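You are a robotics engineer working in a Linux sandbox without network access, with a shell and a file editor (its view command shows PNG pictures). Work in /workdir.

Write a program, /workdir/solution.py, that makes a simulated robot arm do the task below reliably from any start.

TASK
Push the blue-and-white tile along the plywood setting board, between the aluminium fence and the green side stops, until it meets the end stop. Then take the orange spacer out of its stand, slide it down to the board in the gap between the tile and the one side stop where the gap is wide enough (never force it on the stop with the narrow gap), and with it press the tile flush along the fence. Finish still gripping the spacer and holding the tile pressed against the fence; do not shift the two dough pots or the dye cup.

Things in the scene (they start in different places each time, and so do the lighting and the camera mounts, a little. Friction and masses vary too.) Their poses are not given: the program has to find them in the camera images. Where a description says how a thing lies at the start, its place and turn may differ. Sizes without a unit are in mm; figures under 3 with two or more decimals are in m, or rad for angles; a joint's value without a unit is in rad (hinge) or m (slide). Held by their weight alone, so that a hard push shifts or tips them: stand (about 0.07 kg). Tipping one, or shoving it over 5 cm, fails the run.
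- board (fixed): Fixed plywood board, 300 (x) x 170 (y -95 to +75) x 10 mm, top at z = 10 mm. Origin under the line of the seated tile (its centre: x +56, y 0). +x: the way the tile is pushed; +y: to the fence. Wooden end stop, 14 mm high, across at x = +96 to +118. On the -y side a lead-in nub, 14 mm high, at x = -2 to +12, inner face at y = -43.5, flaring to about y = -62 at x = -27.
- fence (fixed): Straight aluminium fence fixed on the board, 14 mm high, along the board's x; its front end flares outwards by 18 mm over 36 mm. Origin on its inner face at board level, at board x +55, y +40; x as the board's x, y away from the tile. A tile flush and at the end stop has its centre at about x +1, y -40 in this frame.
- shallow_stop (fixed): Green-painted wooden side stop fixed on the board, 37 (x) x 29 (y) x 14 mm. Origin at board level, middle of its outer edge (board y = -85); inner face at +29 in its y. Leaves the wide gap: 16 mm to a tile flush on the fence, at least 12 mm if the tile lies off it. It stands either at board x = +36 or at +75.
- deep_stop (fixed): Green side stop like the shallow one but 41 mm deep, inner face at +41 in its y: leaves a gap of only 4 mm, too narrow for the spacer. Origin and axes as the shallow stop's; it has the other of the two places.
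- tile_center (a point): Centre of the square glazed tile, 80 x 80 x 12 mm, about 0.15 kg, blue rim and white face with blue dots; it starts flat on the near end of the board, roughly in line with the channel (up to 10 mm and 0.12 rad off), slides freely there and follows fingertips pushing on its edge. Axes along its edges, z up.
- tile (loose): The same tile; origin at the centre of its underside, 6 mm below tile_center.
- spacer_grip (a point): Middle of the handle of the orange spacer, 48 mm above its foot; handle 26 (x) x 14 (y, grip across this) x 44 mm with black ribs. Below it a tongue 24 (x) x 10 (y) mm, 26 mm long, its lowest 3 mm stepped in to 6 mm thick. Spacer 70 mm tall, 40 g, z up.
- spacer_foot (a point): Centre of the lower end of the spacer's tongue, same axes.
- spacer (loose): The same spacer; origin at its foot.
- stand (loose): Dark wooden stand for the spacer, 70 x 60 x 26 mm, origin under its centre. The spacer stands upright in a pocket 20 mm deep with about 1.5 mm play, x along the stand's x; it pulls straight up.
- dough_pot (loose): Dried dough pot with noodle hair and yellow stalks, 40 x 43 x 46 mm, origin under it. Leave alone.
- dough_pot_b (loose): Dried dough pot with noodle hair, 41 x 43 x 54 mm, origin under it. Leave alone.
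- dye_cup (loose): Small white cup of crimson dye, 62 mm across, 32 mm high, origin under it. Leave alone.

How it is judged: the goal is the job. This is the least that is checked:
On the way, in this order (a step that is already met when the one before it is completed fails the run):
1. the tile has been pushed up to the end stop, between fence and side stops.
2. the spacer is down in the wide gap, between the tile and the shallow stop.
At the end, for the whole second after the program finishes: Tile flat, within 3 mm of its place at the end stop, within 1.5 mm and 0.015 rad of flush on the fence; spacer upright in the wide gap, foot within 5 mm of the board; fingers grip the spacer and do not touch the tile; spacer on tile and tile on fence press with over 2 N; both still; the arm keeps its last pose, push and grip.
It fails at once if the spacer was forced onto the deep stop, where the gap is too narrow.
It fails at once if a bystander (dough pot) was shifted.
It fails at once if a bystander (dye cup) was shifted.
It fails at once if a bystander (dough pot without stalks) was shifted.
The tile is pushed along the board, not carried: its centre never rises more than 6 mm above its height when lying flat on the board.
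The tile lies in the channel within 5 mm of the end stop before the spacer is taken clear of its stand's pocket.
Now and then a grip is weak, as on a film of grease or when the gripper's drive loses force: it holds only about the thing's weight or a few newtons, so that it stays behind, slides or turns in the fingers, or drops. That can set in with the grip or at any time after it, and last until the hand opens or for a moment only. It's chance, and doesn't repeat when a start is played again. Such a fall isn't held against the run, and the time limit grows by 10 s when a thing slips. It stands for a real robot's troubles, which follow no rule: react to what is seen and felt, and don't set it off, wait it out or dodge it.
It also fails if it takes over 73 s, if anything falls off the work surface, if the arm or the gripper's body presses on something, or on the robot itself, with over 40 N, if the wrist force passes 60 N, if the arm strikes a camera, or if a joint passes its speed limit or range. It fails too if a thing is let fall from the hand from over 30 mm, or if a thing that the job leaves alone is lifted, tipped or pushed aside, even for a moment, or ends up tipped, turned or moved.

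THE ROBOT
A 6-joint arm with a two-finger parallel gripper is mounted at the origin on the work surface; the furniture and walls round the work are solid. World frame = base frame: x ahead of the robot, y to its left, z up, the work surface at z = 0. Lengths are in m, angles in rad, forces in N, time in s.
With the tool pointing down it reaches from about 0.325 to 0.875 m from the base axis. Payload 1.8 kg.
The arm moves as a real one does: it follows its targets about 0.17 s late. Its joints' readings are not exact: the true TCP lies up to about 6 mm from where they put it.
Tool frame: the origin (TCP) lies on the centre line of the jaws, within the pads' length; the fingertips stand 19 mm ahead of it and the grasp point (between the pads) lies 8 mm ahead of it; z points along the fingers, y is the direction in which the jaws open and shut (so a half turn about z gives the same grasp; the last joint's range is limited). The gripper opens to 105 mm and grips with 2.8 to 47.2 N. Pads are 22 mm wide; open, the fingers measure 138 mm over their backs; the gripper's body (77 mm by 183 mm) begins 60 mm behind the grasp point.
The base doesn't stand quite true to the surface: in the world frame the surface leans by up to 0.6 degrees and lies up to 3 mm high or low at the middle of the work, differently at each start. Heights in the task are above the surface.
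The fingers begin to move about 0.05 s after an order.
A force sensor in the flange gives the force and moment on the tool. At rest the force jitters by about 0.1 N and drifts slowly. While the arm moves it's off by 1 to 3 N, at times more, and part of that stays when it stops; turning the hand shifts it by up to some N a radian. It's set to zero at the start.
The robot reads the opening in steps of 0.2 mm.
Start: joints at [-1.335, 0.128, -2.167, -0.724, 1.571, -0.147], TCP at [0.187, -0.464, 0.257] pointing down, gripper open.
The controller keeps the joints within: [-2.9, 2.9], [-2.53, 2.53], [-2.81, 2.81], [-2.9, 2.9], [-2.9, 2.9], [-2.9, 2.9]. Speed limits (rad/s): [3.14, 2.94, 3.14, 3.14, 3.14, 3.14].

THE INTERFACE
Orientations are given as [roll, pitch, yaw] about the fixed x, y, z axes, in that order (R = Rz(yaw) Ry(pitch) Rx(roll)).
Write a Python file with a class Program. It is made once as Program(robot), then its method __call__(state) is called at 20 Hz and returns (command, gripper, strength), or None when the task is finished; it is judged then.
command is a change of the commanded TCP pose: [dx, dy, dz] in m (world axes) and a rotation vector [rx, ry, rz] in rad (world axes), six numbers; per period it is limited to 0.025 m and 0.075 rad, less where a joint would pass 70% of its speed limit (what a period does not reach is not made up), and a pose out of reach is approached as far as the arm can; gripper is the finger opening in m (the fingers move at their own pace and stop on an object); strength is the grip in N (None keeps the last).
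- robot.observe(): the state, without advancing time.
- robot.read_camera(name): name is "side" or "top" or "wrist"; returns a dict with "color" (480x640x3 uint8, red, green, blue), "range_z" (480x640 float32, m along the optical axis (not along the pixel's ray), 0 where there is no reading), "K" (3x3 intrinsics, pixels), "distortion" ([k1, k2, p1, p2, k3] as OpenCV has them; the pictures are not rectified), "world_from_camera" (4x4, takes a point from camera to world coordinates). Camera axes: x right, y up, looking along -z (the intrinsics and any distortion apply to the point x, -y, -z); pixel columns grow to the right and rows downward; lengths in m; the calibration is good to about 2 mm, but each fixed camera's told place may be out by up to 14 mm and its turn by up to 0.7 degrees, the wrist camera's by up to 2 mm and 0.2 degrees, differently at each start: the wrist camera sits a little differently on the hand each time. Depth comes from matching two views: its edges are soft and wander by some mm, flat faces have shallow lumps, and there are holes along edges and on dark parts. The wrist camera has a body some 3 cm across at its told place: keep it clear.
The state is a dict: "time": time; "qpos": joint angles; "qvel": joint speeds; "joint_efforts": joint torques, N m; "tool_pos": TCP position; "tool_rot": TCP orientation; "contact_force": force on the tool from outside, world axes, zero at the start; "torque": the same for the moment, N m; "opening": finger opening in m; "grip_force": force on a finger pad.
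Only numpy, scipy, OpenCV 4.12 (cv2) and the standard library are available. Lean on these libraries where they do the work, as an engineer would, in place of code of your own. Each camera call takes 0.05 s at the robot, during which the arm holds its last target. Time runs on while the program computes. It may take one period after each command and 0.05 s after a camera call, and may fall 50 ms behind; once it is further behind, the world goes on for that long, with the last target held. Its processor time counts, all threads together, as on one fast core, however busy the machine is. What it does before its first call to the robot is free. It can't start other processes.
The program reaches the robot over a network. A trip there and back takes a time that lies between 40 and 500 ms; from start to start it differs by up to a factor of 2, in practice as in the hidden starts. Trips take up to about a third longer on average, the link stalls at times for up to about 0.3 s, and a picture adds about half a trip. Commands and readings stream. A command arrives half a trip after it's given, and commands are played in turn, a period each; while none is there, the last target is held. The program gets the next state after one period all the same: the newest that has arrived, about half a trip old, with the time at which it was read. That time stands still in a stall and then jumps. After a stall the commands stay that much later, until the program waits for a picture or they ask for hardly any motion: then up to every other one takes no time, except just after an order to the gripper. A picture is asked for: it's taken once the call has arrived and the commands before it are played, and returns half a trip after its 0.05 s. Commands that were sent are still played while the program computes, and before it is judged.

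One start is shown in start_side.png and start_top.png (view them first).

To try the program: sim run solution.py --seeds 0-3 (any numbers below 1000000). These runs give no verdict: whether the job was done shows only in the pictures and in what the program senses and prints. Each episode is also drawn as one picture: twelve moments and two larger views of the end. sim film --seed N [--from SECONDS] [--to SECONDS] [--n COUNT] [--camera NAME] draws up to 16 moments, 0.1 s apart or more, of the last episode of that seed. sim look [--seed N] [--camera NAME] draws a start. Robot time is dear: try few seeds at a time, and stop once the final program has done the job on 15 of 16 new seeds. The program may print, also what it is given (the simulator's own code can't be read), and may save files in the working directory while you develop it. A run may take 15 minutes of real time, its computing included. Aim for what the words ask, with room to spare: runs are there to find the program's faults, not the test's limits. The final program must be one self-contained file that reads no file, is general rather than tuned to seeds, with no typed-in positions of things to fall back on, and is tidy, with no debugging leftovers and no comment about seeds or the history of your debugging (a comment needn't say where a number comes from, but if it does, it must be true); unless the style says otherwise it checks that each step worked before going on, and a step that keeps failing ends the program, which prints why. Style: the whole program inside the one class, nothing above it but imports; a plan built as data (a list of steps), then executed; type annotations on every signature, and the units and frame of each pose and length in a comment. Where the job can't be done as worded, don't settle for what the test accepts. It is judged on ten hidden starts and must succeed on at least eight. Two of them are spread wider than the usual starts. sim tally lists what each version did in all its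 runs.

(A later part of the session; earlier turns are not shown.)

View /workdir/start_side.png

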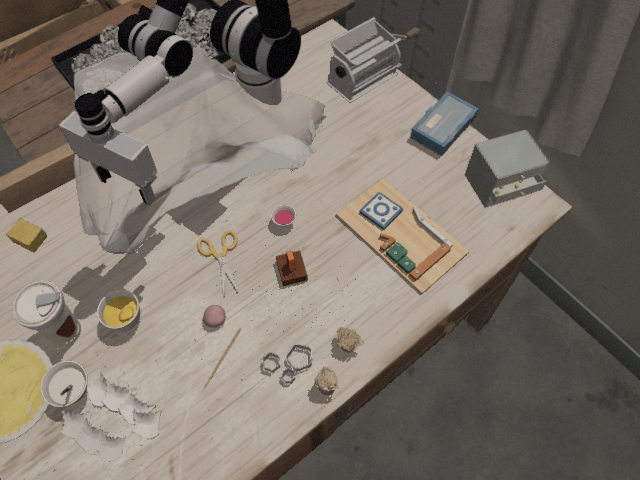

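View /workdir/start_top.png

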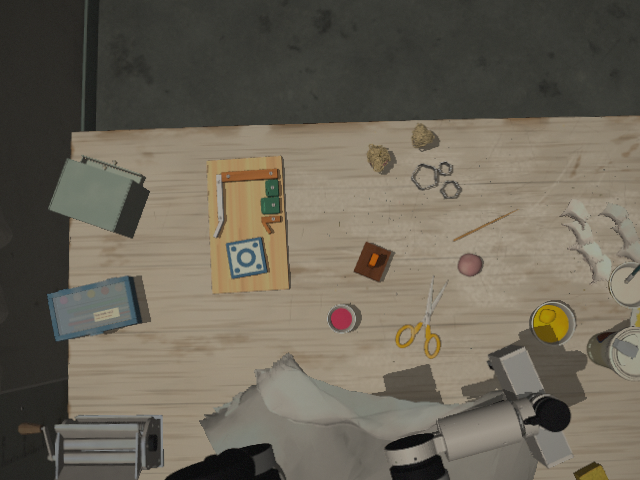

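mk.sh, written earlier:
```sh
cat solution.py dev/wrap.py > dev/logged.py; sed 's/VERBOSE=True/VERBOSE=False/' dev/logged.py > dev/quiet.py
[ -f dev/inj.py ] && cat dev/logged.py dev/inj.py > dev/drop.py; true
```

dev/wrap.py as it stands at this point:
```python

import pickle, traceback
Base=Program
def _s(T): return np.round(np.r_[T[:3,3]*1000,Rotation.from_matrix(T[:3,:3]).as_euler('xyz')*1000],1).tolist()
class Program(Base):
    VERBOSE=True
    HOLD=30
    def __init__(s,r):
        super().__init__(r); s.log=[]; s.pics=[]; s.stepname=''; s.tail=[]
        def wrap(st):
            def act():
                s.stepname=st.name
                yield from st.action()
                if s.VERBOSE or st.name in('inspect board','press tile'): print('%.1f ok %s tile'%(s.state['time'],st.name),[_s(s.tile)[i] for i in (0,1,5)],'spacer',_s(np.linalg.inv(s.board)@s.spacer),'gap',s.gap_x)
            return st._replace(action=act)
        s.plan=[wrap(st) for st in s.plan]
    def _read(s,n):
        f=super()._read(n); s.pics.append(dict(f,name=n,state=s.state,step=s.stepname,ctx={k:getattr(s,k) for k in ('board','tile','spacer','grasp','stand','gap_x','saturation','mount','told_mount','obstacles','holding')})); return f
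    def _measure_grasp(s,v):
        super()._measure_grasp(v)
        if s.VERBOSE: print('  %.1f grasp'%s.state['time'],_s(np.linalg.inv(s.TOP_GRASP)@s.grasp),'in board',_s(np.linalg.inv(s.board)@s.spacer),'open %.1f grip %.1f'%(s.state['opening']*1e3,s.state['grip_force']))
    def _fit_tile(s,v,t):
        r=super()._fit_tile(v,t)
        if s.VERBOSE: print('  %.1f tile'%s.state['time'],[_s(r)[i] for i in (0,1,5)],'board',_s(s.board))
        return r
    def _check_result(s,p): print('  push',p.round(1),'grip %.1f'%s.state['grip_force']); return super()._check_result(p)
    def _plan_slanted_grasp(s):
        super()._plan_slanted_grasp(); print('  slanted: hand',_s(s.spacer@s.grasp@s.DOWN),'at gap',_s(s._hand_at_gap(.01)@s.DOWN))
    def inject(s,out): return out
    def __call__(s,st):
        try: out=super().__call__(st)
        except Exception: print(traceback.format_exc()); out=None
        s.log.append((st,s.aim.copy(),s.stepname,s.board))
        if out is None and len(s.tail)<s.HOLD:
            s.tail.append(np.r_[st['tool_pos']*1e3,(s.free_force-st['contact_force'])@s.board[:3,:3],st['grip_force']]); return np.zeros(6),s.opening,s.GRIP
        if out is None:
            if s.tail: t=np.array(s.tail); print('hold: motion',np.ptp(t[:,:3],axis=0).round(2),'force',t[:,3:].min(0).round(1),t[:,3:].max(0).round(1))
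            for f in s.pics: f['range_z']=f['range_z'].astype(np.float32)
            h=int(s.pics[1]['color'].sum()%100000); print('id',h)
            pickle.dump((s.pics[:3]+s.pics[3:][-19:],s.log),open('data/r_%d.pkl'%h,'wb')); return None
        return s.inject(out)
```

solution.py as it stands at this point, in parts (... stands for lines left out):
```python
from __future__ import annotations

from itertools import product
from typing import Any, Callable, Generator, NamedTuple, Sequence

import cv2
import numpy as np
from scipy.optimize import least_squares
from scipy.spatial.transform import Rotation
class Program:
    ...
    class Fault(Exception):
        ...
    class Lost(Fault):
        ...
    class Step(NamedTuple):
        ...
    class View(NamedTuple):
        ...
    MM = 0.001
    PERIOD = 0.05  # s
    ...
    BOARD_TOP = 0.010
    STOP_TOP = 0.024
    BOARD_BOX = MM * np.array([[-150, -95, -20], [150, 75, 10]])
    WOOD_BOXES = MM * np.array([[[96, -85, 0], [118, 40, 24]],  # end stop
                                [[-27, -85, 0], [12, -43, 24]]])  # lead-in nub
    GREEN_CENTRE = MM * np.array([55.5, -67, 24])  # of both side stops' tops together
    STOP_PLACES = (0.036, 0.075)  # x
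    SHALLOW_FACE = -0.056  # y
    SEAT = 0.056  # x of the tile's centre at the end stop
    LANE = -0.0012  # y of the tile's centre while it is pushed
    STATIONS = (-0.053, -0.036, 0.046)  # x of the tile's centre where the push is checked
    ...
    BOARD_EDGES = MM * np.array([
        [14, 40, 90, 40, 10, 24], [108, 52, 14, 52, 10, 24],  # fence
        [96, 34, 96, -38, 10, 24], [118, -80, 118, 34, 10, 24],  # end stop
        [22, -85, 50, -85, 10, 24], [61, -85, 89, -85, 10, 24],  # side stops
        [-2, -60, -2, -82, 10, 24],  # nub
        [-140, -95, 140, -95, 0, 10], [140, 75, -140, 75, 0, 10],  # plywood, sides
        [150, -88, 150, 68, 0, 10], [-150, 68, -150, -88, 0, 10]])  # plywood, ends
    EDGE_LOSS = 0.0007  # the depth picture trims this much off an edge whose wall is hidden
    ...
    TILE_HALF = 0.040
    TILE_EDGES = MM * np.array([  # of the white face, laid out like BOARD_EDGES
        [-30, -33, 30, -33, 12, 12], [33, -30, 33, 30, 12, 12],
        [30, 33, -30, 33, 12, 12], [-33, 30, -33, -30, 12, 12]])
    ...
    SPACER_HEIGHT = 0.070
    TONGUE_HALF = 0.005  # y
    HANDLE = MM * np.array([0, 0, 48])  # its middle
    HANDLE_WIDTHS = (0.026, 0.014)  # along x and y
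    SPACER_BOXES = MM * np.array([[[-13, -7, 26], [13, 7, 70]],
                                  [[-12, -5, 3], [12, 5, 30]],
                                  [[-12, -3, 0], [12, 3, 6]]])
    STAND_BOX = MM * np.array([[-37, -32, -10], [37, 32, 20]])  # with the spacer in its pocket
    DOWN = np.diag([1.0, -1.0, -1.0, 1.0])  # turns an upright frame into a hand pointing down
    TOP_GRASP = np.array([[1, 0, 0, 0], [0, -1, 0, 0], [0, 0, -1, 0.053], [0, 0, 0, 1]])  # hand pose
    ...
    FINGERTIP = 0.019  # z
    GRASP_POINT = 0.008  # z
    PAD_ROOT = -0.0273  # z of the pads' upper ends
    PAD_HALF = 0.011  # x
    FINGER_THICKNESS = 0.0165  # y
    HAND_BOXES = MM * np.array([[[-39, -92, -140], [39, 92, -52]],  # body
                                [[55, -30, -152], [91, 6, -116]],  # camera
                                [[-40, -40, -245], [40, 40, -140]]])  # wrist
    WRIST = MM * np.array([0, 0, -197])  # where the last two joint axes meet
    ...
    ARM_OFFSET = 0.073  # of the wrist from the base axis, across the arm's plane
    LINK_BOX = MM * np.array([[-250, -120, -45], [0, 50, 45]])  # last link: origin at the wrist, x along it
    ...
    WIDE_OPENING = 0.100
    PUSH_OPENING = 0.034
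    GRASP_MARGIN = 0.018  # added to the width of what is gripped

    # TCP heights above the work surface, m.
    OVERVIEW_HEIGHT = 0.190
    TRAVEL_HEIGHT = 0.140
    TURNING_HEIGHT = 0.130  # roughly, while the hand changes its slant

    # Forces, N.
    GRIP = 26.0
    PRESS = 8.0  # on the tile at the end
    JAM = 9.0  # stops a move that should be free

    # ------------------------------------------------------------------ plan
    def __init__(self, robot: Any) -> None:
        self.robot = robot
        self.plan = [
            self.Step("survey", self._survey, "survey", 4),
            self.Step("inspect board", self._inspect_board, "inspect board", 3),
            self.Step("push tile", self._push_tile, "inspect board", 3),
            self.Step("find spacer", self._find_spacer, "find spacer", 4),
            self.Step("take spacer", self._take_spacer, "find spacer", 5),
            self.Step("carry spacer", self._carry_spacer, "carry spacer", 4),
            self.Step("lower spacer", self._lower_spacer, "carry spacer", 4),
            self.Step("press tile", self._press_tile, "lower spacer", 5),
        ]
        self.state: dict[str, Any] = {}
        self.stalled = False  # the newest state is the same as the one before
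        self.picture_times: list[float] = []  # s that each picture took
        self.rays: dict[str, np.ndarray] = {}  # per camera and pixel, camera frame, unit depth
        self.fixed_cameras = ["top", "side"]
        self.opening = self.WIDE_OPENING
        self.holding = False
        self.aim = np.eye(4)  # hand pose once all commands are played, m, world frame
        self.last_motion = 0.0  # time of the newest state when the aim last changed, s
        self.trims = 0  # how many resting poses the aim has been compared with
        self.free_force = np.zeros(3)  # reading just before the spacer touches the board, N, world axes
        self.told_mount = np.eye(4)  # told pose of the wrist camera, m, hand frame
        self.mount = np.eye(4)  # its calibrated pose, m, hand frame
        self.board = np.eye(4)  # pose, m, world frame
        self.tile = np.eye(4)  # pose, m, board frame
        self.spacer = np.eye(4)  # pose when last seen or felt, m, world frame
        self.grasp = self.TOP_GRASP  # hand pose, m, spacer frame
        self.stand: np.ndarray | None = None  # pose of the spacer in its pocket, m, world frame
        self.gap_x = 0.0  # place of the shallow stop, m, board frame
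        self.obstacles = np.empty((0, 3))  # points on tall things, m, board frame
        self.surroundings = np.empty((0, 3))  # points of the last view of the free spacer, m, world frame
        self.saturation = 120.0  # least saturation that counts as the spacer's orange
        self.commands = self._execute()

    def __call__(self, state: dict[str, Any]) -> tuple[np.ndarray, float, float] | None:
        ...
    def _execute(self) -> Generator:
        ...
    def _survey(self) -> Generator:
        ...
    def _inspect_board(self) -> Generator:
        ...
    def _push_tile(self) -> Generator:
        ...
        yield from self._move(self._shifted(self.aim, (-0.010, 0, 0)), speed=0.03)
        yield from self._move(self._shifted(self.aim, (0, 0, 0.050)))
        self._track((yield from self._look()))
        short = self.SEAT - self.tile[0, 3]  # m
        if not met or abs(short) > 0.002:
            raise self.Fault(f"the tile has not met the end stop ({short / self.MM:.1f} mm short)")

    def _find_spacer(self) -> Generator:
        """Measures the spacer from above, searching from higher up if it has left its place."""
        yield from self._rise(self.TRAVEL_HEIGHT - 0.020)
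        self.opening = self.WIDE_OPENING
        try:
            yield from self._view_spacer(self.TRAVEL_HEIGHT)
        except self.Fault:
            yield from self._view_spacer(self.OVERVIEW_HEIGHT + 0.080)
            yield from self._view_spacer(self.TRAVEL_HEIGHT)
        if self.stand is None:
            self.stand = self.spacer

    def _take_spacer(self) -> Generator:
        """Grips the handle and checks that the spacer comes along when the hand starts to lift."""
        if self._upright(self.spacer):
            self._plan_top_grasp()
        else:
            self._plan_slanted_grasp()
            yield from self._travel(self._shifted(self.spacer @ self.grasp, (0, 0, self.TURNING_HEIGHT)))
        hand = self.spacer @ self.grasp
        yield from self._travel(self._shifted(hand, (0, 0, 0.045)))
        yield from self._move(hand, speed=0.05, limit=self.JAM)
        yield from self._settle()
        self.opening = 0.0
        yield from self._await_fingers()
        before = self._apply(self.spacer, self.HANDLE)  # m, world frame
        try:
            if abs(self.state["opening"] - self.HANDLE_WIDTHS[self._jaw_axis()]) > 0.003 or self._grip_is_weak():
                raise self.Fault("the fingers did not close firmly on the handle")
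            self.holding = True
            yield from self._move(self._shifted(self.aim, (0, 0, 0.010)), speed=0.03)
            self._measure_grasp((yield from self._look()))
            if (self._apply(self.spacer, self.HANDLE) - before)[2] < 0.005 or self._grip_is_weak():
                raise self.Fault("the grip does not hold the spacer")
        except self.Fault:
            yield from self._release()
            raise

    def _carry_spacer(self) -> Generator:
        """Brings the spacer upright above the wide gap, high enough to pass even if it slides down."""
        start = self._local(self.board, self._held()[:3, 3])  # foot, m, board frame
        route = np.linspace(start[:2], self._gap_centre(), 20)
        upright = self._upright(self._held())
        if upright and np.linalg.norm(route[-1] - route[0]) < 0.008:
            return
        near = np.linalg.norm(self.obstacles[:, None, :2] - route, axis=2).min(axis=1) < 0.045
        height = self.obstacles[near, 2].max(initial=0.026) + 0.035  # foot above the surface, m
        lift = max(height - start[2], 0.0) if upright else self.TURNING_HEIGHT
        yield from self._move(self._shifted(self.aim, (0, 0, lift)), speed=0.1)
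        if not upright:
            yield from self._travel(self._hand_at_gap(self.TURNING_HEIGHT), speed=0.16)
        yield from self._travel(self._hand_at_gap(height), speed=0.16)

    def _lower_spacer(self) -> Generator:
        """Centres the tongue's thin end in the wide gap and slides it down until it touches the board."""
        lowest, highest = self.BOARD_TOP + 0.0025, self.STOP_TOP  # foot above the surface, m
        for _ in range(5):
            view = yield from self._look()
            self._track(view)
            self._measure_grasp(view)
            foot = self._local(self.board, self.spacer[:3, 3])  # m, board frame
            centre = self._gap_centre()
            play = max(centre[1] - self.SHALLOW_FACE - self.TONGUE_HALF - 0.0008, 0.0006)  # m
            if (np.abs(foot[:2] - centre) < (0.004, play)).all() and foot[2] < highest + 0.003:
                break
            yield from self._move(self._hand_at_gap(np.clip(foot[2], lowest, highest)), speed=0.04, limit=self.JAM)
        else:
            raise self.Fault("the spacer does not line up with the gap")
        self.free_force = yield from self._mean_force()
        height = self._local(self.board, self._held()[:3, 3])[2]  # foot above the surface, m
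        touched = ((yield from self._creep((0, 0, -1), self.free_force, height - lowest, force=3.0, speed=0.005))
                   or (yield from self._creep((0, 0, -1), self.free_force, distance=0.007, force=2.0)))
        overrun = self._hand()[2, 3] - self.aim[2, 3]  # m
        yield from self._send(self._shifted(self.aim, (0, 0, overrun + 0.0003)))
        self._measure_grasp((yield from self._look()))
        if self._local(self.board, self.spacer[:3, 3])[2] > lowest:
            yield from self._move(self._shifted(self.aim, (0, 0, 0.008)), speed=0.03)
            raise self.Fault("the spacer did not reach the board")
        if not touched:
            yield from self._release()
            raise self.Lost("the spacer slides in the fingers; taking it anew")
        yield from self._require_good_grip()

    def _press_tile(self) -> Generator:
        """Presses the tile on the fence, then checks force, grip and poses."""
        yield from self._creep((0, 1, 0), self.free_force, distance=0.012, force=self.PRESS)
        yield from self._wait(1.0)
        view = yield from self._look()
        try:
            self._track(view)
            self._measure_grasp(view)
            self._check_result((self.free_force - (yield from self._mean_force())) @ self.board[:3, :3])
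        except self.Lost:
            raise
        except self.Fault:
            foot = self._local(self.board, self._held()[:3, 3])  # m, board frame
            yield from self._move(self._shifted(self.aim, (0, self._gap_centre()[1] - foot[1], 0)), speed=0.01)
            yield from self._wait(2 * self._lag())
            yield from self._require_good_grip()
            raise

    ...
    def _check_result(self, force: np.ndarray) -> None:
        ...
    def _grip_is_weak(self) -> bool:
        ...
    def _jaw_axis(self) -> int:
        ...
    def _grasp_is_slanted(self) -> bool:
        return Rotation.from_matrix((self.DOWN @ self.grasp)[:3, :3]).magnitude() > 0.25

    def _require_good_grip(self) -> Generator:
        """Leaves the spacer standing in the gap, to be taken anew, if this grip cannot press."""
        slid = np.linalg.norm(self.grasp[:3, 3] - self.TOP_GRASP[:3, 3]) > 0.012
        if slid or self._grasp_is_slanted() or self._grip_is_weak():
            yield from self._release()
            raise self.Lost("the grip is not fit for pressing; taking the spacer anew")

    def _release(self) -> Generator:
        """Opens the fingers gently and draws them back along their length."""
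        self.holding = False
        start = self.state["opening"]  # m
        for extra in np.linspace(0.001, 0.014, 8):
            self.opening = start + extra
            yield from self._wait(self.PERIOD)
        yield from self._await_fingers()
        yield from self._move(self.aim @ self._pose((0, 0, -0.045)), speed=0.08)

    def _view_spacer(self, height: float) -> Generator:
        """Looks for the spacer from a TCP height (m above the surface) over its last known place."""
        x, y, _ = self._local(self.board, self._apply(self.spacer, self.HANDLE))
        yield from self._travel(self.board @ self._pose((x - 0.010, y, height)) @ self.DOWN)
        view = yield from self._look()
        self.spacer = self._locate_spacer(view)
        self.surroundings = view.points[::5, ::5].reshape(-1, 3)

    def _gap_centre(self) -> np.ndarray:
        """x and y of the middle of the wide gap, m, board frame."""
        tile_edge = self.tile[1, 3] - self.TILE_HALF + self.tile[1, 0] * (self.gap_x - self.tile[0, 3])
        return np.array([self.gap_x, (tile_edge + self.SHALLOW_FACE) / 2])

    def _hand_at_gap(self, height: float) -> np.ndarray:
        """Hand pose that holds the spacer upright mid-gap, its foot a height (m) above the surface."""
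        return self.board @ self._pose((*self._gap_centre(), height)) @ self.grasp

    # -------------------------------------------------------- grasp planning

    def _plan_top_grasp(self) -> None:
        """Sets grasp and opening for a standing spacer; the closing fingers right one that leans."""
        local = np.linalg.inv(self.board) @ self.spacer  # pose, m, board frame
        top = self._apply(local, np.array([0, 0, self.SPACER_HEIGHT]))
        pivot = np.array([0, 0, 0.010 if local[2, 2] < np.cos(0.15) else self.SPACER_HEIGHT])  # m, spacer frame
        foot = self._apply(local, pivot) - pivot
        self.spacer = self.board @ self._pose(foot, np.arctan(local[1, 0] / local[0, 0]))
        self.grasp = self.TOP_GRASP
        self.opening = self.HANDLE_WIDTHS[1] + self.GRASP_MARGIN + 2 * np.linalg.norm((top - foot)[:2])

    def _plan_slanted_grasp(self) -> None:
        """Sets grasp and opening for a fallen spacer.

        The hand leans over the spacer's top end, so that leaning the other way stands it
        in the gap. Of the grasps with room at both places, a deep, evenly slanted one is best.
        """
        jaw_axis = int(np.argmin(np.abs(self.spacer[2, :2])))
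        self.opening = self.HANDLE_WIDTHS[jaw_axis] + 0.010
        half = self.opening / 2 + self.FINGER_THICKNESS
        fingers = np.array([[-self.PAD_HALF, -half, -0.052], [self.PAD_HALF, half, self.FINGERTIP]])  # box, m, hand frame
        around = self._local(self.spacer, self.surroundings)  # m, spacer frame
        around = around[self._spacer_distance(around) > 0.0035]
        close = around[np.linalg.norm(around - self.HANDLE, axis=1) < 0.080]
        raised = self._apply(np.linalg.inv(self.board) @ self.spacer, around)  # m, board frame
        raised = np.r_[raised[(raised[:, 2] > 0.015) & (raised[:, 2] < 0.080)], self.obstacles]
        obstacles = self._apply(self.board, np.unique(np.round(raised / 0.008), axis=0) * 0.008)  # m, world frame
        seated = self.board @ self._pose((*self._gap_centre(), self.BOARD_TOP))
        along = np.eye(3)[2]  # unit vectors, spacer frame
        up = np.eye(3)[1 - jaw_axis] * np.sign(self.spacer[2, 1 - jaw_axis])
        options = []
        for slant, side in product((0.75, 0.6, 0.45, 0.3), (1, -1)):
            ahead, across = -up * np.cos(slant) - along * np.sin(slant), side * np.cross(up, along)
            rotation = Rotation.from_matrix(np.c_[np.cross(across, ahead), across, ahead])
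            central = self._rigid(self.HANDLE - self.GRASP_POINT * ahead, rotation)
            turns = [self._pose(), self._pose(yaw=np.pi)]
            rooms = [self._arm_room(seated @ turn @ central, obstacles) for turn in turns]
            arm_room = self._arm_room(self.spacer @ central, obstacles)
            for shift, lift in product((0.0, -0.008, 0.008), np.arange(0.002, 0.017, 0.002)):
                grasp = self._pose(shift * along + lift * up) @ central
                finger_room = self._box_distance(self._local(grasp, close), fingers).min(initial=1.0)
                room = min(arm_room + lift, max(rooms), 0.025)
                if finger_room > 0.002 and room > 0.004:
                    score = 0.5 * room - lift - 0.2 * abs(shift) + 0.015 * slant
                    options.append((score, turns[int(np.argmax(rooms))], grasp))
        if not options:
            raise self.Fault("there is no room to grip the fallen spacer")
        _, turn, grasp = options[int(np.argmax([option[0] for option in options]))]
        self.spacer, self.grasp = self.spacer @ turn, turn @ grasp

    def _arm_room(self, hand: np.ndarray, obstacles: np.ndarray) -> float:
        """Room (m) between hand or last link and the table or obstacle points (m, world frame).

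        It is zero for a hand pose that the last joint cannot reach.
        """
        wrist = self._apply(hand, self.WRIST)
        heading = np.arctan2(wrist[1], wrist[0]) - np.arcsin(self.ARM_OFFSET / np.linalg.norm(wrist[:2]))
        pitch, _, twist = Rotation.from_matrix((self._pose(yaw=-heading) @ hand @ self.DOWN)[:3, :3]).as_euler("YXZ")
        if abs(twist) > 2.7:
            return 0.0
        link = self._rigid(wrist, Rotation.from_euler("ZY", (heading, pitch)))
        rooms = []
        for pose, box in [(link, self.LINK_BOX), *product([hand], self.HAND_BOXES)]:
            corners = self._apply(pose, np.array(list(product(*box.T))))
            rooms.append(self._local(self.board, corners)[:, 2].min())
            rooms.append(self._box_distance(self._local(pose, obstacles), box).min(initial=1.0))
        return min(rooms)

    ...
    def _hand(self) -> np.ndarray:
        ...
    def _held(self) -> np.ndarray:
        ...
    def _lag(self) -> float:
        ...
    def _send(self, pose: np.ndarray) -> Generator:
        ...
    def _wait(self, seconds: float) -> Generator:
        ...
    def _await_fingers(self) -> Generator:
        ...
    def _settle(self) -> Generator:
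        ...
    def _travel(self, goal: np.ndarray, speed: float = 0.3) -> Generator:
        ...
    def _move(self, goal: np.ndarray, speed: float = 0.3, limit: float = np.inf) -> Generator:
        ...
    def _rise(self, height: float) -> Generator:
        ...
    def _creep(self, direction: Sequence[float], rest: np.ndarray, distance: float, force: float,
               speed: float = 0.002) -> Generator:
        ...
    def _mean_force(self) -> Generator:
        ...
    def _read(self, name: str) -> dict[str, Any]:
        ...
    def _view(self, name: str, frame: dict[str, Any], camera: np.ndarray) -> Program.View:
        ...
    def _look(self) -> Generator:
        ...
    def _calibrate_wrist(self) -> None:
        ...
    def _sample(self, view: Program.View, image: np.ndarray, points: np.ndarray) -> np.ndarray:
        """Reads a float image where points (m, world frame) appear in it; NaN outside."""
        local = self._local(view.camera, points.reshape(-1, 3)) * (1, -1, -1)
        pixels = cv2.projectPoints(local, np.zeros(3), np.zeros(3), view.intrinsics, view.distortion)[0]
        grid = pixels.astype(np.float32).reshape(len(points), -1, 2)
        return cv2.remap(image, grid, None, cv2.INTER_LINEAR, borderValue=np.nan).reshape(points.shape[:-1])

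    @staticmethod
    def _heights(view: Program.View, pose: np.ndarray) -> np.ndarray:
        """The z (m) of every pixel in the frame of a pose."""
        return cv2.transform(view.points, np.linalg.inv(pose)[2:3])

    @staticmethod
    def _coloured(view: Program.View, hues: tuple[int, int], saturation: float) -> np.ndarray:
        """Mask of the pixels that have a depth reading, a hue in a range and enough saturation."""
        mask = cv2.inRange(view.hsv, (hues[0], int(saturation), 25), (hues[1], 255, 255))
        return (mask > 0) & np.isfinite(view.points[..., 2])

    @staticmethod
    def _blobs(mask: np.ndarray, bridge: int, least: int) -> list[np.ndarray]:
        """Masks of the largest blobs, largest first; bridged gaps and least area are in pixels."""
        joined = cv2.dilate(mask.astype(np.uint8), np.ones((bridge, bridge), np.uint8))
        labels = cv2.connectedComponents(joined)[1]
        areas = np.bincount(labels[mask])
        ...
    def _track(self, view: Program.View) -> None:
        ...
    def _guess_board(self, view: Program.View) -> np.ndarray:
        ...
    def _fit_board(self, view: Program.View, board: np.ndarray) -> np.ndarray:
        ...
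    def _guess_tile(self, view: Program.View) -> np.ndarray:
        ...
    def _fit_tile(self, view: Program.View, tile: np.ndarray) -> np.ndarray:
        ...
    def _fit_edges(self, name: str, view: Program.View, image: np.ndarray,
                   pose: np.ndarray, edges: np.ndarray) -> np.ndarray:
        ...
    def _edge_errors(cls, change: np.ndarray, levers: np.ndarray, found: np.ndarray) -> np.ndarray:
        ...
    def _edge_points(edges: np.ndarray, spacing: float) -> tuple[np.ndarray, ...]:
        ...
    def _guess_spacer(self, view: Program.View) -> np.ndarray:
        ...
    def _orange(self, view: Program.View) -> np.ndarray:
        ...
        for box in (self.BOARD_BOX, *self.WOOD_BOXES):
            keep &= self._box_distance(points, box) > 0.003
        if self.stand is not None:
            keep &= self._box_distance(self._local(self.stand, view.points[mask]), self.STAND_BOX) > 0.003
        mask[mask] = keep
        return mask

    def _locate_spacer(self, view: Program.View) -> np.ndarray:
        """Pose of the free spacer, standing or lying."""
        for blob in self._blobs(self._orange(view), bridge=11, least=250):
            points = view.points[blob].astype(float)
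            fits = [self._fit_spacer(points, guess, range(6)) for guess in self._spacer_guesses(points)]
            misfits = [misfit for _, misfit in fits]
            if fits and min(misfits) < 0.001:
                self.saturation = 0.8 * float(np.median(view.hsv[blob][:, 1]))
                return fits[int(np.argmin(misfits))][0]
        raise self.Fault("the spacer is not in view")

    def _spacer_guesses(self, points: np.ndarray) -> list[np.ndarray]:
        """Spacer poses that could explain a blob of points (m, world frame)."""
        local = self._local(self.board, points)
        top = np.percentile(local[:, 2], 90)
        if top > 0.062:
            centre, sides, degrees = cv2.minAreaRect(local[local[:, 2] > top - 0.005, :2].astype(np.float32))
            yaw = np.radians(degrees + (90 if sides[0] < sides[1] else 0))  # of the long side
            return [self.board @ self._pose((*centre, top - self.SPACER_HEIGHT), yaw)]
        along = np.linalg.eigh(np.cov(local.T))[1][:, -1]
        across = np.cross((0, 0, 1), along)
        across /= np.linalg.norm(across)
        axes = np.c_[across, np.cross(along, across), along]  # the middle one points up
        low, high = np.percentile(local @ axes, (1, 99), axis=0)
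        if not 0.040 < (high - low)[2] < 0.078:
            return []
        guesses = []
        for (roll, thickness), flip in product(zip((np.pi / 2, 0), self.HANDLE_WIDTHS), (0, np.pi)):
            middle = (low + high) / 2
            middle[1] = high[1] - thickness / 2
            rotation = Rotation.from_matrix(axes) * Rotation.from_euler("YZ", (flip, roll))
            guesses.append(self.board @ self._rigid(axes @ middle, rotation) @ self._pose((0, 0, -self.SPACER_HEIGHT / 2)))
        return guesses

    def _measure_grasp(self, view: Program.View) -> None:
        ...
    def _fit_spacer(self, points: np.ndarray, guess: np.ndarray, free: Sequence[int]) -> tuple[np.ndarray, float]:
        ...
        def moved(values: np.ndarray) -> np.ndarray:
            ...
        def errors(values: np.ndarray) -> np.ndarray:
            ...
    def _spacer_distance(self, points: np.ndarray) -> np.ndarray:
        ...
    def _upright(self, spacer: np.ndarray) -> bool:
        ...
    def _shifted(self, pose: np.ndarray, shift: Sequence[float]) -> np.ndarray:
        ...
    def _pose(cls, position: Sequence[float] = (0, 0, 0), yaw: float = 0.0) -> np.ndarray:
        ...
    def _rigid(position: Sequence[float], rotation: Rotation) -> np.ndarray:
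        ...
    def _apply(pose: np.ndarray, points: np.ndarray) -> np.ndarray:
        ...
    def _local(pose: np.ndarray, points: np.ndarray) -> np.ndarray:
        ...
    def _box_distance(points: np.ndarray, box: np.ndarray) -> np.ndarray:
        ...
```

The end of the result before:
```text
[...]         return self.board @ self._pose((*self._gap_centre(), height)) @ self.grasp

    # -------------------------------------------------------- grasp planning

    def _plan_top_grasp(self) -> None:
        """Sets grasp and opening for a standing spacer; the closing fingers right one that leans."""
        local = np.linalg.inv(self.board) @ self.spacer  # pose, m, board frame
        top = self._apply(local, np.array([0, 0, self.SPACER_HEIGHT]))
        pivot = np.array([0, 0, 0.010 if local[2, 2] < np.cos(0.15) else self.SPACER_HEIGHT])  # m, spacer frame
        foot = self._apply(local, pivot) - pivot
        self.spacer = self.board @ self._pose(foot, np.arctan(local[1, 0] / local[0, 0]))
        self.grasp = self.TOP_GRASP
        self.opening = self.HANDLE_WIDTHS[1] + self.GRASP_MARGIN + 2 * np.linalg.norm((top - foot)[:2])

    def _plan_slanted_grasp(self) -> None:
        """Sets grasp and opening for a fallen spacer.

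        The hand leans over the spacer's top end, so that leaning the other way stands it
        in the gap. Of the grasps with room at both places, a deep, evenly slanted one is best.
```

```bash
cd /workdir; python3 - <<'E'
exec(open('dev/ed.py').read())
sect("    def _find_spacer","    def _lower_spacer",'''    def _find_spacer(self) -> Generator:
        """Measures the spacer: from here if it was just let go, else from above, else from higher up."""
        if self.opening > 0 and np.linalg.norm(self._local(self.spacer, self.aim[:3, 3]) - self.HANDLE) < 0.035:
            with suppress(self.Fault):
                return self._locate_spacer((yield from self._look()))
        yield from self._rise(self.TRAVEL_HEIGHT - 0.020)
        self.opening = self.WIDE_OPENING
        try:
            yield from self._view_spacer(self.TRAVEL_HEIGHT)
        except self.Fault:
            yield from self._view_spacer(self.SEARCH_HEIGHT)
            yield from self._view_spacer(self.TRAVEL_HEIGHT)
        if self.stand is None:
            self.stand = self.spacer

    def _take_spacer(self) -> Generator:
        """Grips the handle and checks that the spacer comes along when the hand starts to lift."""
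        yield from self._reach_spacer()
        self.opening = 0.0
        yield from self._await_fingers()
        before = self._apply(self.spacer, self.HANDLE)  # m, world frame
        try:
            if abs(self.state["opening"] - self.HANDLE_WIDTHS[self._jaw_axis()]) > 0.003:
                raise self.Fault("the fingers missed the handle")
            self.holding = True
            if not self._grip_is_weak() and not self._at_gap(self.spacer):
                yield from self._move(self._shifted(self.aim, (0, 0, 0.010)), speed=0.03)
                self._measure_grasp((yield from self._look()))
                if (self._apply(self.spacer, self.HANDLE) - before)[2] < 0.005:
                    raise self.Fault("the spacer stayed behind")
            if self._grip_is_weak():
                raise self.Fault("the grip is weak")
        except self.Fault:
            yield from self._release()
            raise

    def _carry_spacer(self) -> Generator:
        """Brings the spacer upright above the wide gap, high enough to pass even if it slides down."""
        if self._at_gap(self._held()):
            return
        start = self._local(self.board, self._held()[:3, 3])  # foot, m, board frame
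        route = np.linspace(start[:2], self._gap_centre(), 20)
        near = np.linalg.norm(self.obstacles[:, None, :2] - route, axis=2).min(axis=1) < 0.045
        height = self.obstacles[near, 2].max(initial=0.026) + 0.035  # foot above the surface, m
        if self._upright(self._held()):
            yield from self._move(self._shifted(self.aim, (0, 0, max(height - start[2], 0.0))), speed=0.1)
        else:
            yield from self._rise(self.TRAVEL_HEIGHT)
            yield from self._travel(self._hand_at_gap(max(height, self.TRAVEL_HEIGHT - 0.030)), speed=0.16)
        yield from self._travel(self._hand_at_gap(height), speed=0.16)

''')
rep("from itertools","from contextlib import suppress\nfrom itertools")
rep("    TURNING_HEIGHT = 0.130  # roughly, while the hand changes its slant\n","    SEARCH_HEIGHT = 0.270\n")
rep("""            if (np.abs(foot[:2] - centre) < (0.004, play)).all() and foot[2] < highest + 0.003:
                break
""","""            centred = (np.abs(foot[:2] - centre) < (0.004, play)).all()
            if centred and foot[2] < highest + 0.003 and self._angle(self.board, self.spacer) < 0.025:
                break
""")
rep("""        return Rotation.from_matrix((self.DOWN @ self.grasp)[:3, :3]).magnitude() > 0.25
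""","""        return self._angle(self.TOP_GRASP, self.grasp) > 0.25

    def _at_gap(self, spacer: np.ndarray) -> bool:
        \"\"\"Whether a spacer pose (m, world frame) stands in or above the wide gap.\"\"\"
        foot = self._local(self.board, spacer[:3, 3])
        return self._upright(spacer) and bool(np.linalg.norm(foot[:2] - self._gap_centre()) < 0.008)
""")
rep("""    @staticmethod
    def _apply(""","""    @staticmethod
    def _angle(first: np.ndarray, second: np.ndarray) -> float:
        \"\"\"The turn (rad) between two poses given in the same frame.\"\"\"
        return float(Rotation.from_matrix(first[:3, :3].T @ second[:3, :3]).magnitude())

    @staticmethod
    def _apply(""")
rep("""        yield from self._creep((0, 1, 0), self.free_force, distance=0.012, force=self.PRESS)
        yield from self._wait(1.0)
""","""        for _ in range(24):
            if self._grip_is_weak():
                break
            if (yield from self._creep((0, 1, 0), self.free_force, distance=0.0005, force=self.PRESS)):
                yield from self._wait(2 * self._lag())  # the force builds up after the last command
                break
""")
sect("    def _release","    def _gap_centre",'''    def _release(self) -> Generator:
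        """Opens the fingers gently, so that a standing spacer stays upright."""
        self.holding = False
        for self.opening in self.state["opening"] + np.array([0.001, 0.002, 0.004, 0.008, self.GRASP_MARGIN]):
            yield from self._wait(self.PERIOD)
        yield from self._await_fingers()

    def _view_spacer(self, height: float) -> Generator:
        """Looks for the spacer from a TCP height (m above the surface) over its last known place."""
        x, y, _ = self._local(self.board, self._apply(self.spacer, self.HANDLE))
        yield from self._travel(self.board @ self._pose((x - 0.010, y, height)) @ self.DOWN)
        self._locate_spacer((yield from self._look()))

    def _reach_spacer(self) -> Generator:
        """Brings the open fingers round the handle, after a last look from just above it."""
        hover = 0.045  # m above the grasp
        for _ in range(4):
            if self._upright(self.spacer):
                self._plan_top_grasp()
            else:
                self._plan_slanted_grasp()
            hand = self.spacer @ self.grasp
            turn = self._angle(hand, self.aim)
            if turn < 0.2 and np.linalg.norm((self.aim - hand)[:2, 3]) < 0.007:
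                yield from self._move(hand, speed=0.05, limit=self.JAM)
                yield from self._settle()
                return
            height = self._local(self.board, hand[:3, 3])[2]  # m above the surface
            yield from self._rise(height + hover if turn < 0.2 else self.TRAVEL_HEIGHT - 0.020)
            if turn > 0.8:
                yield from self._travel(self._shifted(hand, (0, 0, self.TRAVEL_HEIGHT - height)))
            yield from self._travel(self._shifted(hand, (0, 0, hover)))
            self._locate_spacer((yield from self._look()))
        raise self.Fault("the spacer does not stay where it was seen")

''')
rep("""        for self.opening in self.state["opening"] + np.array([0.001, 0.002, 0.004, 0.008, self.GRASP_MARGIN]):
""","""        start = self.state["opening"]  # m
        for extra in (0.001, 0.002, 0.004, 0.008, self.GRASP_MARGIN):
            self.opening = start + extra
""")
rep("""        self.spacer = self.board @ self._pose(foot, np.arctan(local[1, 0] / local[0, 0]))
""","""        in_gap = self._at_gap(self.board @ self._pose(foot))
        self.spacer = self.board @ self._pose(foot, 0.0 if in_gap else np.arctan(local[1, 0] / local[0, 0]))
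""")
# the planners return the opening; it is ordered only once the fingers are clear or in line
rep('''    def _plan_top_grasp(self) -> None:
        """Sets grasp and opening for a standing spacer; the closing fingers right one that leans."""''','''    def _plan_top_grasp(self) -> float:
        """Sets the grasp of a standing spacer and returns the opening (m); closing rights one that leans."""''')
rep("        self.opening = self.HANDLE_WIDTHS[1] + self.GRASP_MARGIN + 2 * np.linalg.norm((top - foot)[:2])\n",
    "        lean = np.linalg.norm((top - foot)[:2])  # m\n        return min(self.HANDLE_WIDTHS[1] + self.GRASP_MARGIN + 2 * lean, self.WIDE_OPENING)\n")
rep('''    def _plan_slanted_grasp(self) -> None:
        """Sets grasp and opening for a fallen spacer.''','''    def _plan_slanted_grasp(self) -> float:
        """Sets the grasp of a fallen spacer and returns the opening (m).''')
rep("""        self.opening = self.HANDLE_WIDTHS[jaw_axis] + 0.010
        half = self.opening / 2""","""        opening = self.HANDLE_WIDTHS[jaw_axis] + 0.010
        half = opening / 2""")
rep("""self.spacer @ turn, turn @ grasp
""","""self.spacer @ turn, turn @ grasp
        return opening
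""")
rep("""            if self._upright(self.spacer):
                self._plan_top_grasp()
            else:
                self._plan_slanted_grasp()
""","""            opening = self._plan_top_grasp() if self._upright(self.spacer) else self._plan_slanted_grasp()
""")
rep("""                yield from self._move(hand, speed=0.05, limit=self.JAM)
""","""                self.opening = opening
                yield from self._move(hand, speed=0.05, limit=self.JAM)
""")
rep("""            if turn > 0.8:
""","""            self.opening = opening
            if turn > 0.8:
""")
rep("""            arm_room = self._arm_room(self.spacer @ central, obstacles)
""","""            arm_room = self._arm_room(self.spacer @ central, obstacles)
            merit = 0.015 * slant - 0.004 * self._angle(self.aim, self.spacer @ central)
""")
rep("score = 0.5 * room - lift - 0.2 * abs(shift) + 0.015 * slant","score = merit + 0.5 * room - lift - 0.2 * abs(shift)")
sect("    def _locate_spacer","    def _spacer_guesses",'''    def _locate_spacer(self, view: Program.View) -> None:
        """Updates the pose of the free spacer, standing or lying, and notes what lies round it."""
        for blob in self._blobs(self._orange(view), bridge=11, least=250):
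            points = view.points[blob].astype(float)
            unmoved = np.percentile(np.abs(self._spacer_distance(self._local(self.spacer, points))), 85) < 0.003
            guesses = [self.spacer] if unmoved and self.stand is not None else self._spacer_guesses(points)
            fits = [self._fit_spacer(points, guess, range(6)) for guess in guesses]
            misfits = [misfit for _, misfit in fits]
            if fits and min(misfits) < 0.001:
                self.spacer = fits[int(np.argmin(misfits))][0]
                self.saturation = 0.7 * float(np.median(view.hsv[blob][:, 1]))
                self.surroundings = view.points[::5, ::5].reshape(-1, 3)
                own = self._local(view.camera @ np.linalg.inv(self.mount), self.surroundings)  # m, hand frame
                fingers = self._box_distance(own, self._finger_box(self.state["opening"])) < 0.006
                self.surroundings = self.surroundings[~fingers & (own[:, 2] > self.PAD_ROOT)]
                return
        raise self.Fault("the spacer is not in view")

''')
sect("        half = opening / 2","        around = self._local(","        fingers = self._finger_box(opening)\n")
rep("    def _arm_room(",'''    def _finger_box(self, opening: float) -> np.ndarray:
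        """Box round both fingers at an opening (m); m, hand frame."""
        half = opening / 2 + self.FINGER_THICKNESS
        return np.array([[-self.PAD_HALF, -half, -0.052], [self.PAD_HALF, half, self.FINGERTIP]])

    def _arm_room(''')
# surroundings only from the view from above: close to the fingers, soft depth edges look like obstacles
rep("""                self.surroundings = view.points[::5, ::5].reshape(-1, 3)
                own = self._local(view.camera @ np.linalg.inv(self.mount), self.surroundings)  # m, hand frame
                fingers = self._box_distance(own, self._finger_box(self.state["opening"])) < 0.006
                self.surroundings = self.surroundings[~fingers & (own[:, 2] > self.PAD_ROOT)]
""","")
rep('standing or lying, and notes what lies round it."""','standing or lying."""')
rep("""        yield from self._travel(self.board @ self._pose((x - 0.010, y, height)) @ self.DOWN)
        self._locate_spacer((yield from self._look()))
""","""        yield from self._travel(self.board @ self._pose((x - 0.010, y, height)) @ self.DOWN)
        view = yield from self._look()
        self._locate_spacer(view)
        # The hand and the soft depth edges round it are no obstacles.
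        hand = self._heights(view, self.board) > height - self.FINGERTIP - 0.010
        clear = cv2.dilate(hand.astype(np.uint8), np.ones((13, 13), np.uint8)) == 0
        self.surroundings = view.points[::5, ::5][clear[::5, ::5]]
""")
sect("    def _finger_box","    def _arm_room(","")
rep("        fingers = self._finger_box(opening)\n","""        half = opening / 2 + self.FINGER_THICKNESS
        # Box round both fingers, m, hand frame.
        fingers = np.array([[-self.PAD_HALF, -half, -0.052], [self.PAD_HALF, half, self.FINGERTIP]])
""")
rep("# points of the last view of the free spacer, m, world frame","# points round the free spacer, m, world frame")
save()
w=open('dev/wrap.py').read()
w=w.replace("super()._plan_slanted_grasp(); print(","o=super()._plan_slanted_grasp(); print(").replace("_s(s._hand_at_gap(.01)@s.DOWN))","_s(s._hand_at_gap(.01)@s.DOWN)); return o")
w=w.replace("    def inject(","""    def _locate_spacer(s,v):
        super()._locate_spacer(v)
        if s.VERBOSE: print('  %.1f located'%s.state['time'],_s(np.linalg.inv(s.board)@s.spacer),round(s.saturation))
    def inject(""")
w=w.replace("        try: out=super().__call__(st)","        try: out=super().__call__(st) if st['time']<71 else print('DEV TIMEOUT')")
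open('dev/wrap.py','w').write(w)
E
sh dev/mk.sh; sim run dev/drop.py --seeds 11-13 | grep -v "^      [0-9.]* tile"
```

```text
seed 11: ran (65.69 s, 0.27 s of it while the program computed)
  peaks (forces smoothed over 0.04 s; joint_speed as a share of its limit): {'wrist_N': 10.47, 'joint_speed': 0.48}
  printed:
    0.4 ok survey tile [0.0, 0.0, 0.0] spacer [-95.0, -208.0, 6.0, -0.0, 0.0, -0.0] gap 0.0
    3.1 ok inspect board tile [-81.3, 6.1, 116.6] spacer [-110.3, -214.8, 7.4, -2.3, 1.9, 1.3] gap 0.036
    16.2 ok push tile tile [55.7, -1.0, 0.6] spacer [-110.8, -214.6, 7.1, -2.1, 1.7, -1.0] gap 0.036
      18.6 located [-95.7, -205.8, 5.7, -22.0, -8.5, -3139.0] 178
    18.6 ok find spacer tile [55.7, -1.0, 0.6] spacer [-95.7, -205.8, 5.7, -22.0, -8.5, -3139.0] gap 0.036
      20.2 located [-95.1, -206.9, 5.6, 13.4, -1.2, -4.2] 178
    23.0 s, take spacer: the grip is weak
      23.3 located [-95.2, -208.5, 5.8, -8.0, -0.5, -13.1] 178
    23.3 ok find spacer tile [55.7, -1.0, 0.6] spacer [-95.2, -208.5, 5.8, -8.0, -0.5, -13.1] gap 0.036
      25.5 grasp [0.0, 0.0, 0.5, 0.0, -1.5, -0.0] in board [-93.5, -209.1, 17.3, -1.8, -5.3, -13.6] open 13.9 grip 26.0
    25.5 ok take spacer tile [55.7, -1.0, 0.6] spacer [-93.5, -209.1, 17.3, -1.8, -5.3, -13.6] gap 0.036
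    INJECT drop at 0.037
    27.5 s, carry spacer: the spacer slipped out of the fingers
      29.1 located [7.3, -109.9, 30.8, 1570.8, 6.2, 3125.5] 178
    29.1 ok find spacer tile [55.7, -1.0, 0.6] spacer [7.3, -109.9, 30.8, 1570.8, 6.2, 3125.5] gap 0.036
      slanted: hand [505.7, -128.6, 43.1, -6.9, 753.1, 1319.2] at gap [538.8, -109.8, 57.8, -1.8, -823.9, -1800.3]
      33.4 located [6.3, -110.1, 30.4, 1573.3, 7.7, 3129.8] 178
      slanted: hand [504.4, -128.5, 42.6, -9.0, 755.6, 1322.0] at gap [538.8, -109.8, 57.8, -1.8, -823.9, -1800.3]
      36.7 grasp [-0.0, -18.3, -0.5, 0.0, 816.9, 1570.8] in board [6.6, -110.3, 39.6, 1569.4, 8.2, 3129.3] open 25.5 grip 26.0
    36.7 ok take spacer tile [55.7, -1.0, 0.6] spacer [6.6, -110.3, 39.6, 1569.4, 8.2, 3129.3] gap 0.036
    43.2 ok carry spacer tile [55.7, -1.0, 0.6] spacer [6.6, -110.3, 39.6, 1569.4, 8.2, 3129.3] gap 0.036
      43.5 grasp [0.0, -18.2, -0.6, 0.0, 818.1, 1570.8] in board [38.4, -47.7, 62.8, -0.4, -6.8, 3.7] open 25.5 grip 26.0
      45.3 grasp [0.0, -18.1, -0.6, 0.0, 813.8, 1570.8] in board [35.4, -47.9, 23.9, -4.3, 0.4, -2.9] open 25.5 grip 26.0
      50.1 grasp [0.0, -18.2, -0.6, -0.0, 815.0, 1570.8] in board [36.0, -49.0, 10.0, -3.2, -1.2, -4.8] open 25.5 grip 26.0
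    51.0 s, lower spacer: the grip is not fit for pressing; taking the spacer anew
      51.3 located [34.3, -48.7, 10.0, -3.1, -3.5, -7.1] 178
    51.3 ok find spacer tile [55.7, -1.0, 0.6] spacer [34.3, -48.7, 10.0, -3.1, -3.5, -7.1] gap 0.036
      56.0 located [36.0, -47.2, 10.0, 0.6, -5.7, -19.1] 178
    58.2 ok take spacer tile [55.7, -1.0, 0.6] spacer [35.6, -47.3, 10.0, 0.0, 0.0, 0.0] gap 0.036
    58.2 ok carry spacer tile [55.7, -1.0, 0.6] spacer [35.6, -47.3, 10.0, 0.0, 0.0, 0.0] gap 0.036
      58.5 grasp [-0.3, -0.0, 0.1, -0.0, -1.4, -0.0] in board [34.5, -47.6, 9.9, 0.9, 1.3, 2.2] open 13.9 grip 25.9
      59.8 grasp [-0.3, -0.0, 0.1, 0.0, 0.8, 0.0] in board [35.5, -47.7, 9.8, 0.5, 1.0, 2.2] open 13.9 grip 25.9
    59.8 ok lower spacer tile [55.1, -0.6, 2.7] spacer [35.5, -47.7, 9.8, 0.5, 1.0, 2.2] gap 0.036
      64.1 grasp [-0.3, -0.0, 0.1, -0.0, -4.1, 0.0] in board [35.7, -44.7, 9.9, -4.7, -3.7, -3.0] open 13.9 grip 26.0
      push [-3.   9.3 -0.3] grip 26.0
    64.3 ok press tile tile [55.2, 0.2, -0.0] spacer [35.7, -44.7, 9.9, -4.7, -3.7, -3.0] gap 0.036
    Done: the spacer holds the tile against the fence.
    id 44925
seed 12: ran (64.98 s, 0.36 s of it while the program computed)
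  peaks (forces smoothed over 0.04 s; joint_speed as a share of its limit): {'wrist_N': 10.33, 'joint_speed': 0.58}
  printed:
    0.3 ok survey tile [0.0, 0.0, 0.0] spacer [-14.3, -468.4, 6.0, 0.0, 0.0, 0.0] gap 0.0
    3.6 ok inspect board tile [-73.6, -5.0, 41.3] spacer [-15.2, -460.2, 2.6, 4.5, -10.4, -9.7] gap 0.036
    16.0 ok push tile tile [55.9, -1.2, -2.0] spacer [-16.1, -459.7, 2.5, 4.6, -10.3, -12.4] gap 0.036
      18.9 located [-14.2, -469.1, 6.9, 59.3, -9.6, 3011.8] 178
    18.9 ok find spacer tile [55.9, -1.2, -2.0] spacer [-14.2, -469.1, 6.9, 59.3, -9.6, 3011.8] gap 0.036
      20.4 located [-12.8, -464.1, 6.6, 25.0, -4.5, -200.9] 178
      23.2 grasp [0.6, 0.0, -0.2, -0.0, -0.3, 0.0] in board [-13.8, -464.8, 15.8, 0.3, 0.1, -199.3] open 13.9 grip 26.0
    23.2 ok take spacer tile [55.9, -1.2, -2.0] spacer [-13.8, -464.8, 15.8, 0.3, 0.1, -199.3] gap 0.036
    INJECT drop at 0.047
    26.3 s, carry spacer: the spacer slipped out of the fingers
      27.8 located [38.2, -198.7, 7.1, 1570.1, 1.8, 2819.0] 178
    27.8 ok find spacer tile [55.9, -1.2, -2.0] spacer [38.2, -198.7, 7.1, 1570.1, 1.8, 2819.0] gap 0.036
      slanted: hand [598.1, -48.7, 23.1, -3.7, 450.3, 1091.6] at gap [592.8, 37.4, 60.2, -2.4, -1119.3, 1418.0]
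      31.6 located [37.8, -198.2, 7.0, -1573.7, -5.8, -319.0] 178
      slanted: hand [594.0, -55.1, 22.9, -8.1, 453.9, 1093.3] at gap [592.8, 37.3, 52.2, -2.4, -1119.3, 1418.0]
      33.2 located [37.8, -198.1, 7.0, -1575.9, -7.9, -320.6] 178
      slanted: hand [594.1, -54.9, 22.8, -10.4, 456.1, 1090.6] at gap [592.8, 37.3, 52.2, -2.4, -1119.3, 1418.0]
      36.2 grasp [0.0, 17.4, 9.6, 0.0, 1112.1, -1570.8] in board [39.5, -198.4, 16.9, -1566.4, -11.1, -321.3] open 25.5 grip 26.0
    36.2 ok take spacer tile [55.9, -1.2, -2.0] spacer [39.5, -198.4, 16.9, -1566.4, -11.1, -321.3] gap 0.036
    40.6 ok carry spacer tile [55.9, -1.2, -2.0] spacer [39.5, -198.4, 16.9, -1566.4, -11.1, -321.3] gap 0.036
      40.9 grasp [0.0, 17.4, 9.5, 0.0, 1114.0, -1570.8] in board [36.8, -47.0, 60.1, -1.3, 1.1, 1.9] open 25.5 grip 26.0
      42.5 grasp [0.0, 17.4, 9.5, -0.0, 1116.2, -1570.8] in board [35.9, -48.7, 24.0, -2.8, 0.4, -1.6] open 25.5 grip 26.0
      47.5 grasp [0.0, 17.5, 9.9, -0.0, 1115.9, -1570.8] in board [36.6, -48.7, 9.6, -2.5, -1.7, -1.4] open 25.5 grip 26.0
    48.3 s, lower spacer: the grip is not fit for pressing; taking the spacer anew
      48.8 located [36.9, -48.7, 9.6, 0.8, -23.9, 7.5] 178
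    48.8 ok find spacer tile [55.9, -1.2, -2.0] spacer [36.9, -48.7, 9.6, 0.8, -23.9, 7.5] gap 0.036
      53.6 located [36.8, -48.5, 9.3, -12.8, -3.6, -64.2] 178
    56.1 s, take spacer: the grip is weak
      56.4 located [37.7, -47.1, 9.3, 14.4, 2.9, -26.7] 178
    56.4 ok find spacer tile [55.9, -1.2, -2.0] spacer [37.7, -47.1, 9.3, 14.4, 2.9, -26.7] gap 0.036
    57.3 ok take spacer tile [55.9, -1.2, -2.0] spacer [37.9, -48.1, 9.3, -0.0, 0.0, -0.0] gap 0.036
    57.3 ok carry spacer tile [55.9, -1.2, -2.0] spacer [37.9, -48.1, 9.3, -0.0, 0.0, -0.0] gap 0.036
      57.6 grasp [0.3, 0.0, -0.5, -0.0, 5.5, -0.0] in board [36.5, -48.4, 9.8, -0.3, 1.2, 1.9] open 13.9 grip 26.0
      58.5 grasp [0.2, -0.0, -0.5, 0.0, 6.1, -0.0] in board [36.7, -49.1, 9.7, -0.2, 3.1, 1.3] open 13.9 grip 26.0
    58.5 ok lower spacer tile [55.3, -0.8, -0.0] spacer [36.7, -49.1, 9.7, -0.2, 3.1, 1.3] gap 0.036
      63.4 grasp [0.2, -0.0, -0.5, 0.0, 6.8, -0.0] in board [36.3, -44.6, 9.8, -5.5, 5.9, -1.5] open 13.9 grip 26.0
      push [ 1.2  9.6 -0.5] grip 26.0
    63.6 ok press tile tile [55.1, 0.2, -0.9] spacer [36.3, -44.6, 9.8, -5.5, 5.9, -1.5] gap 0.036
    Done: the spacer holds the tile against the fence.
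    id 5517
seed 13: ran (60.57 s, 0.38 s of it while the program computed)
  peaks (forces smoothed over 0.04 s; joint_speed as a share of its limit): {'wrist_N': 9.59, 'joint_speed': 0.58}
  printed:
    0.3 ok survey tile [0.0, 0.0, 0.0] spacer [-11.6, -417.7, 6.0, 0.0, 0.0, -0.0] gap 0.0
    3.8 ok inspect board tile [-87.9, 6.0, -60.0] spacer [-2.4, -408.9, 11.6, 4.6, -12.5, -13.3] gap 0.036
    17.1 ok push tile tile [55.6, -1.3, -1.4] spacer [-2.7, -408.9, 11.6, 4.6, -12.3, -14.7] gap 0.036
      20.1 located [-12.2, -414.6, 5.4, 17.1, 6.9, 183.7] 174
    20.1 ok find spacer tile [55.6, -1.3, -1.4] spacer [-12.2, -414.6, 5.4, 17.1, 6.9, 183.7] gap 0.036
      24.4 grasp [-0.9, 0.0, 0.7, 0.0, 2.2, -0.0] in board [-10.7, -416.5, 15.8, -0.9, 2.3, 182.7] open 13.9 grip 25.8
    24.4 ok take spacer tile [55.6, -1.3, -1.4] spacer [-10.7, -416.5, 15.8, -0.9, 2.3, 182.7] gap 0.036
    INJECT drop at 0.179
    26.6 s, carry spacer: the spacer slipped out of the fingers
      28.2 located [-0.3, -191.0, 7.0, 1570.3, 0.4, 2201.1] 162
    28.2 ok find spacer tile [55.6, -1.3, -1.4] spacer [-0.3, -191.0, 7.0, 1570.3, 0.4, 2201.1] gap 0.036
      slanted: hand [613.7, -47.4, 21.5, 6.8, 456.8, 518.9] at gap [619.7, 47.3, 58.9, 22.4, -1121.8, 1436.3]
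      30.4 located [-0.1, -190.8, 6.2, -1569.9, -8.8, -931.4] 178
      slanted: hand [613.7, -46.7, 22.7, -2.4, 456.3, 524.1] at gap [619.5, 45.3, 58.9, 22.4, -1121.8, 1436.3]
      33.4 grasp [0.0, 19.2, 0.8, 0.0, 1116.4, -1570.8] in board [-0.9, -191.2, 15.1, -1566.7, -8.7, -931.3] open 25.5 grip 25.9
    33.4 ok take spacer tile [55.6, -1.3, -1.4] spacer [-0.9, -191.2, 15.1, -1566.7, -8.7, -931.3] gap 0.036
    38.0 ok carry spacer tile [55.6, -1.3, -1.4] spacer [-0.9, -191.2, 15.1, -1566.7, -8.7, -931.3] gap 0.036
      38.3 grasp [0.0, 19.1, 0.8, 0.0, 1119.1, -1570.8] in board [37.0, -48.0, 60.7, -7.9, -1.8, 6.7] open 25.5 grip 26.0
      39.8 grasp [0.0, 19.1, 0.8, 0.0, 1117.5, -1570.8] in board [35.9, -48.2, 23.9, -0.2, -0.4, -2.5] open 25.5 grip 26.0
      44.6 grasp [0.0, 19.2, 0.8, 0.0, 1119.0, -1570.8] in board [36.3, -48.3, 9.6, -0.9, -0.2, -3.7] open 25.5 grip 25.9
    45.4 s, lower spacer: the grip is not fit for pressing; taking the spacer anew
      45.7 located [35.6, -48.5, 9.7, 6.7, 4.3, -12.6] 167
    45.7 ok find spacer tile [55.6, -1.3, -1.4] spacer [35.6, -48.5, 9.7, 6.7, 4.3, -12.6] gap 0.036
      50.4 located [36.9, -47.3, 9.2, 26.1, 5.4, -72.8] 178
    52.3 ok take spacer tile [55.6, -1.3, -1.4] spacer [37.2, -49.1, 9.2, -0.0, 0.0, 0.0] gap 0.036
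    52.3 ok carry spacer tile [55.6, -1.3, -1.4] spacer [37.2, -49.1, 9.2, -0.0, 0.0, 0.0] gap 0.036
      52.7 grasp [-1.4, 0.0, 1.0, -0.0, 3.5, 0.0] in board [37.3, -49.2, 10.5, 4.9, 3.2, -0.9] open 13.9 grip 25.8
      54.1 grasp [-1.4, 0.0, 1.0, -0.0, 0.7, 0.0] in board [37.6, -49.1, 9.7, 4.9, -0.1, -1.5] open 13.9 grip 25.8
    54.1 ok lower spacer tile [55.5, -0.9, -0.2] spacer [37.6, -49.1, 9.7, 4.9, -0.1, -1.5] gap 0.036
      59.0 grasp [-1.3, 0.0, 0.9, -0.0, 1.6, -0.0] in board [37.8, -44.7, 9.7, 0.8, 1.0, -4.2] open 13.9 grip 26.0
      push [ 0.7  9.3 -2.5] grip 26.0
    59.2 ok press tile tile [55.5, 0.2, 0.1] spacer [37.8, -44.7, 9.7, 0.8, 1.0, -4.2] gap 0.036
    Done: the spacer holds the tile against the fence.
    id 61190
seed 11 drawn, picture: /workdir/pics/film_20_11.png
seed 12 drawn, picture: /workdir/pics/film_20_12.png
seed 13 drawn, picture: /workdir/pics/film_20_13.png
3 run
```

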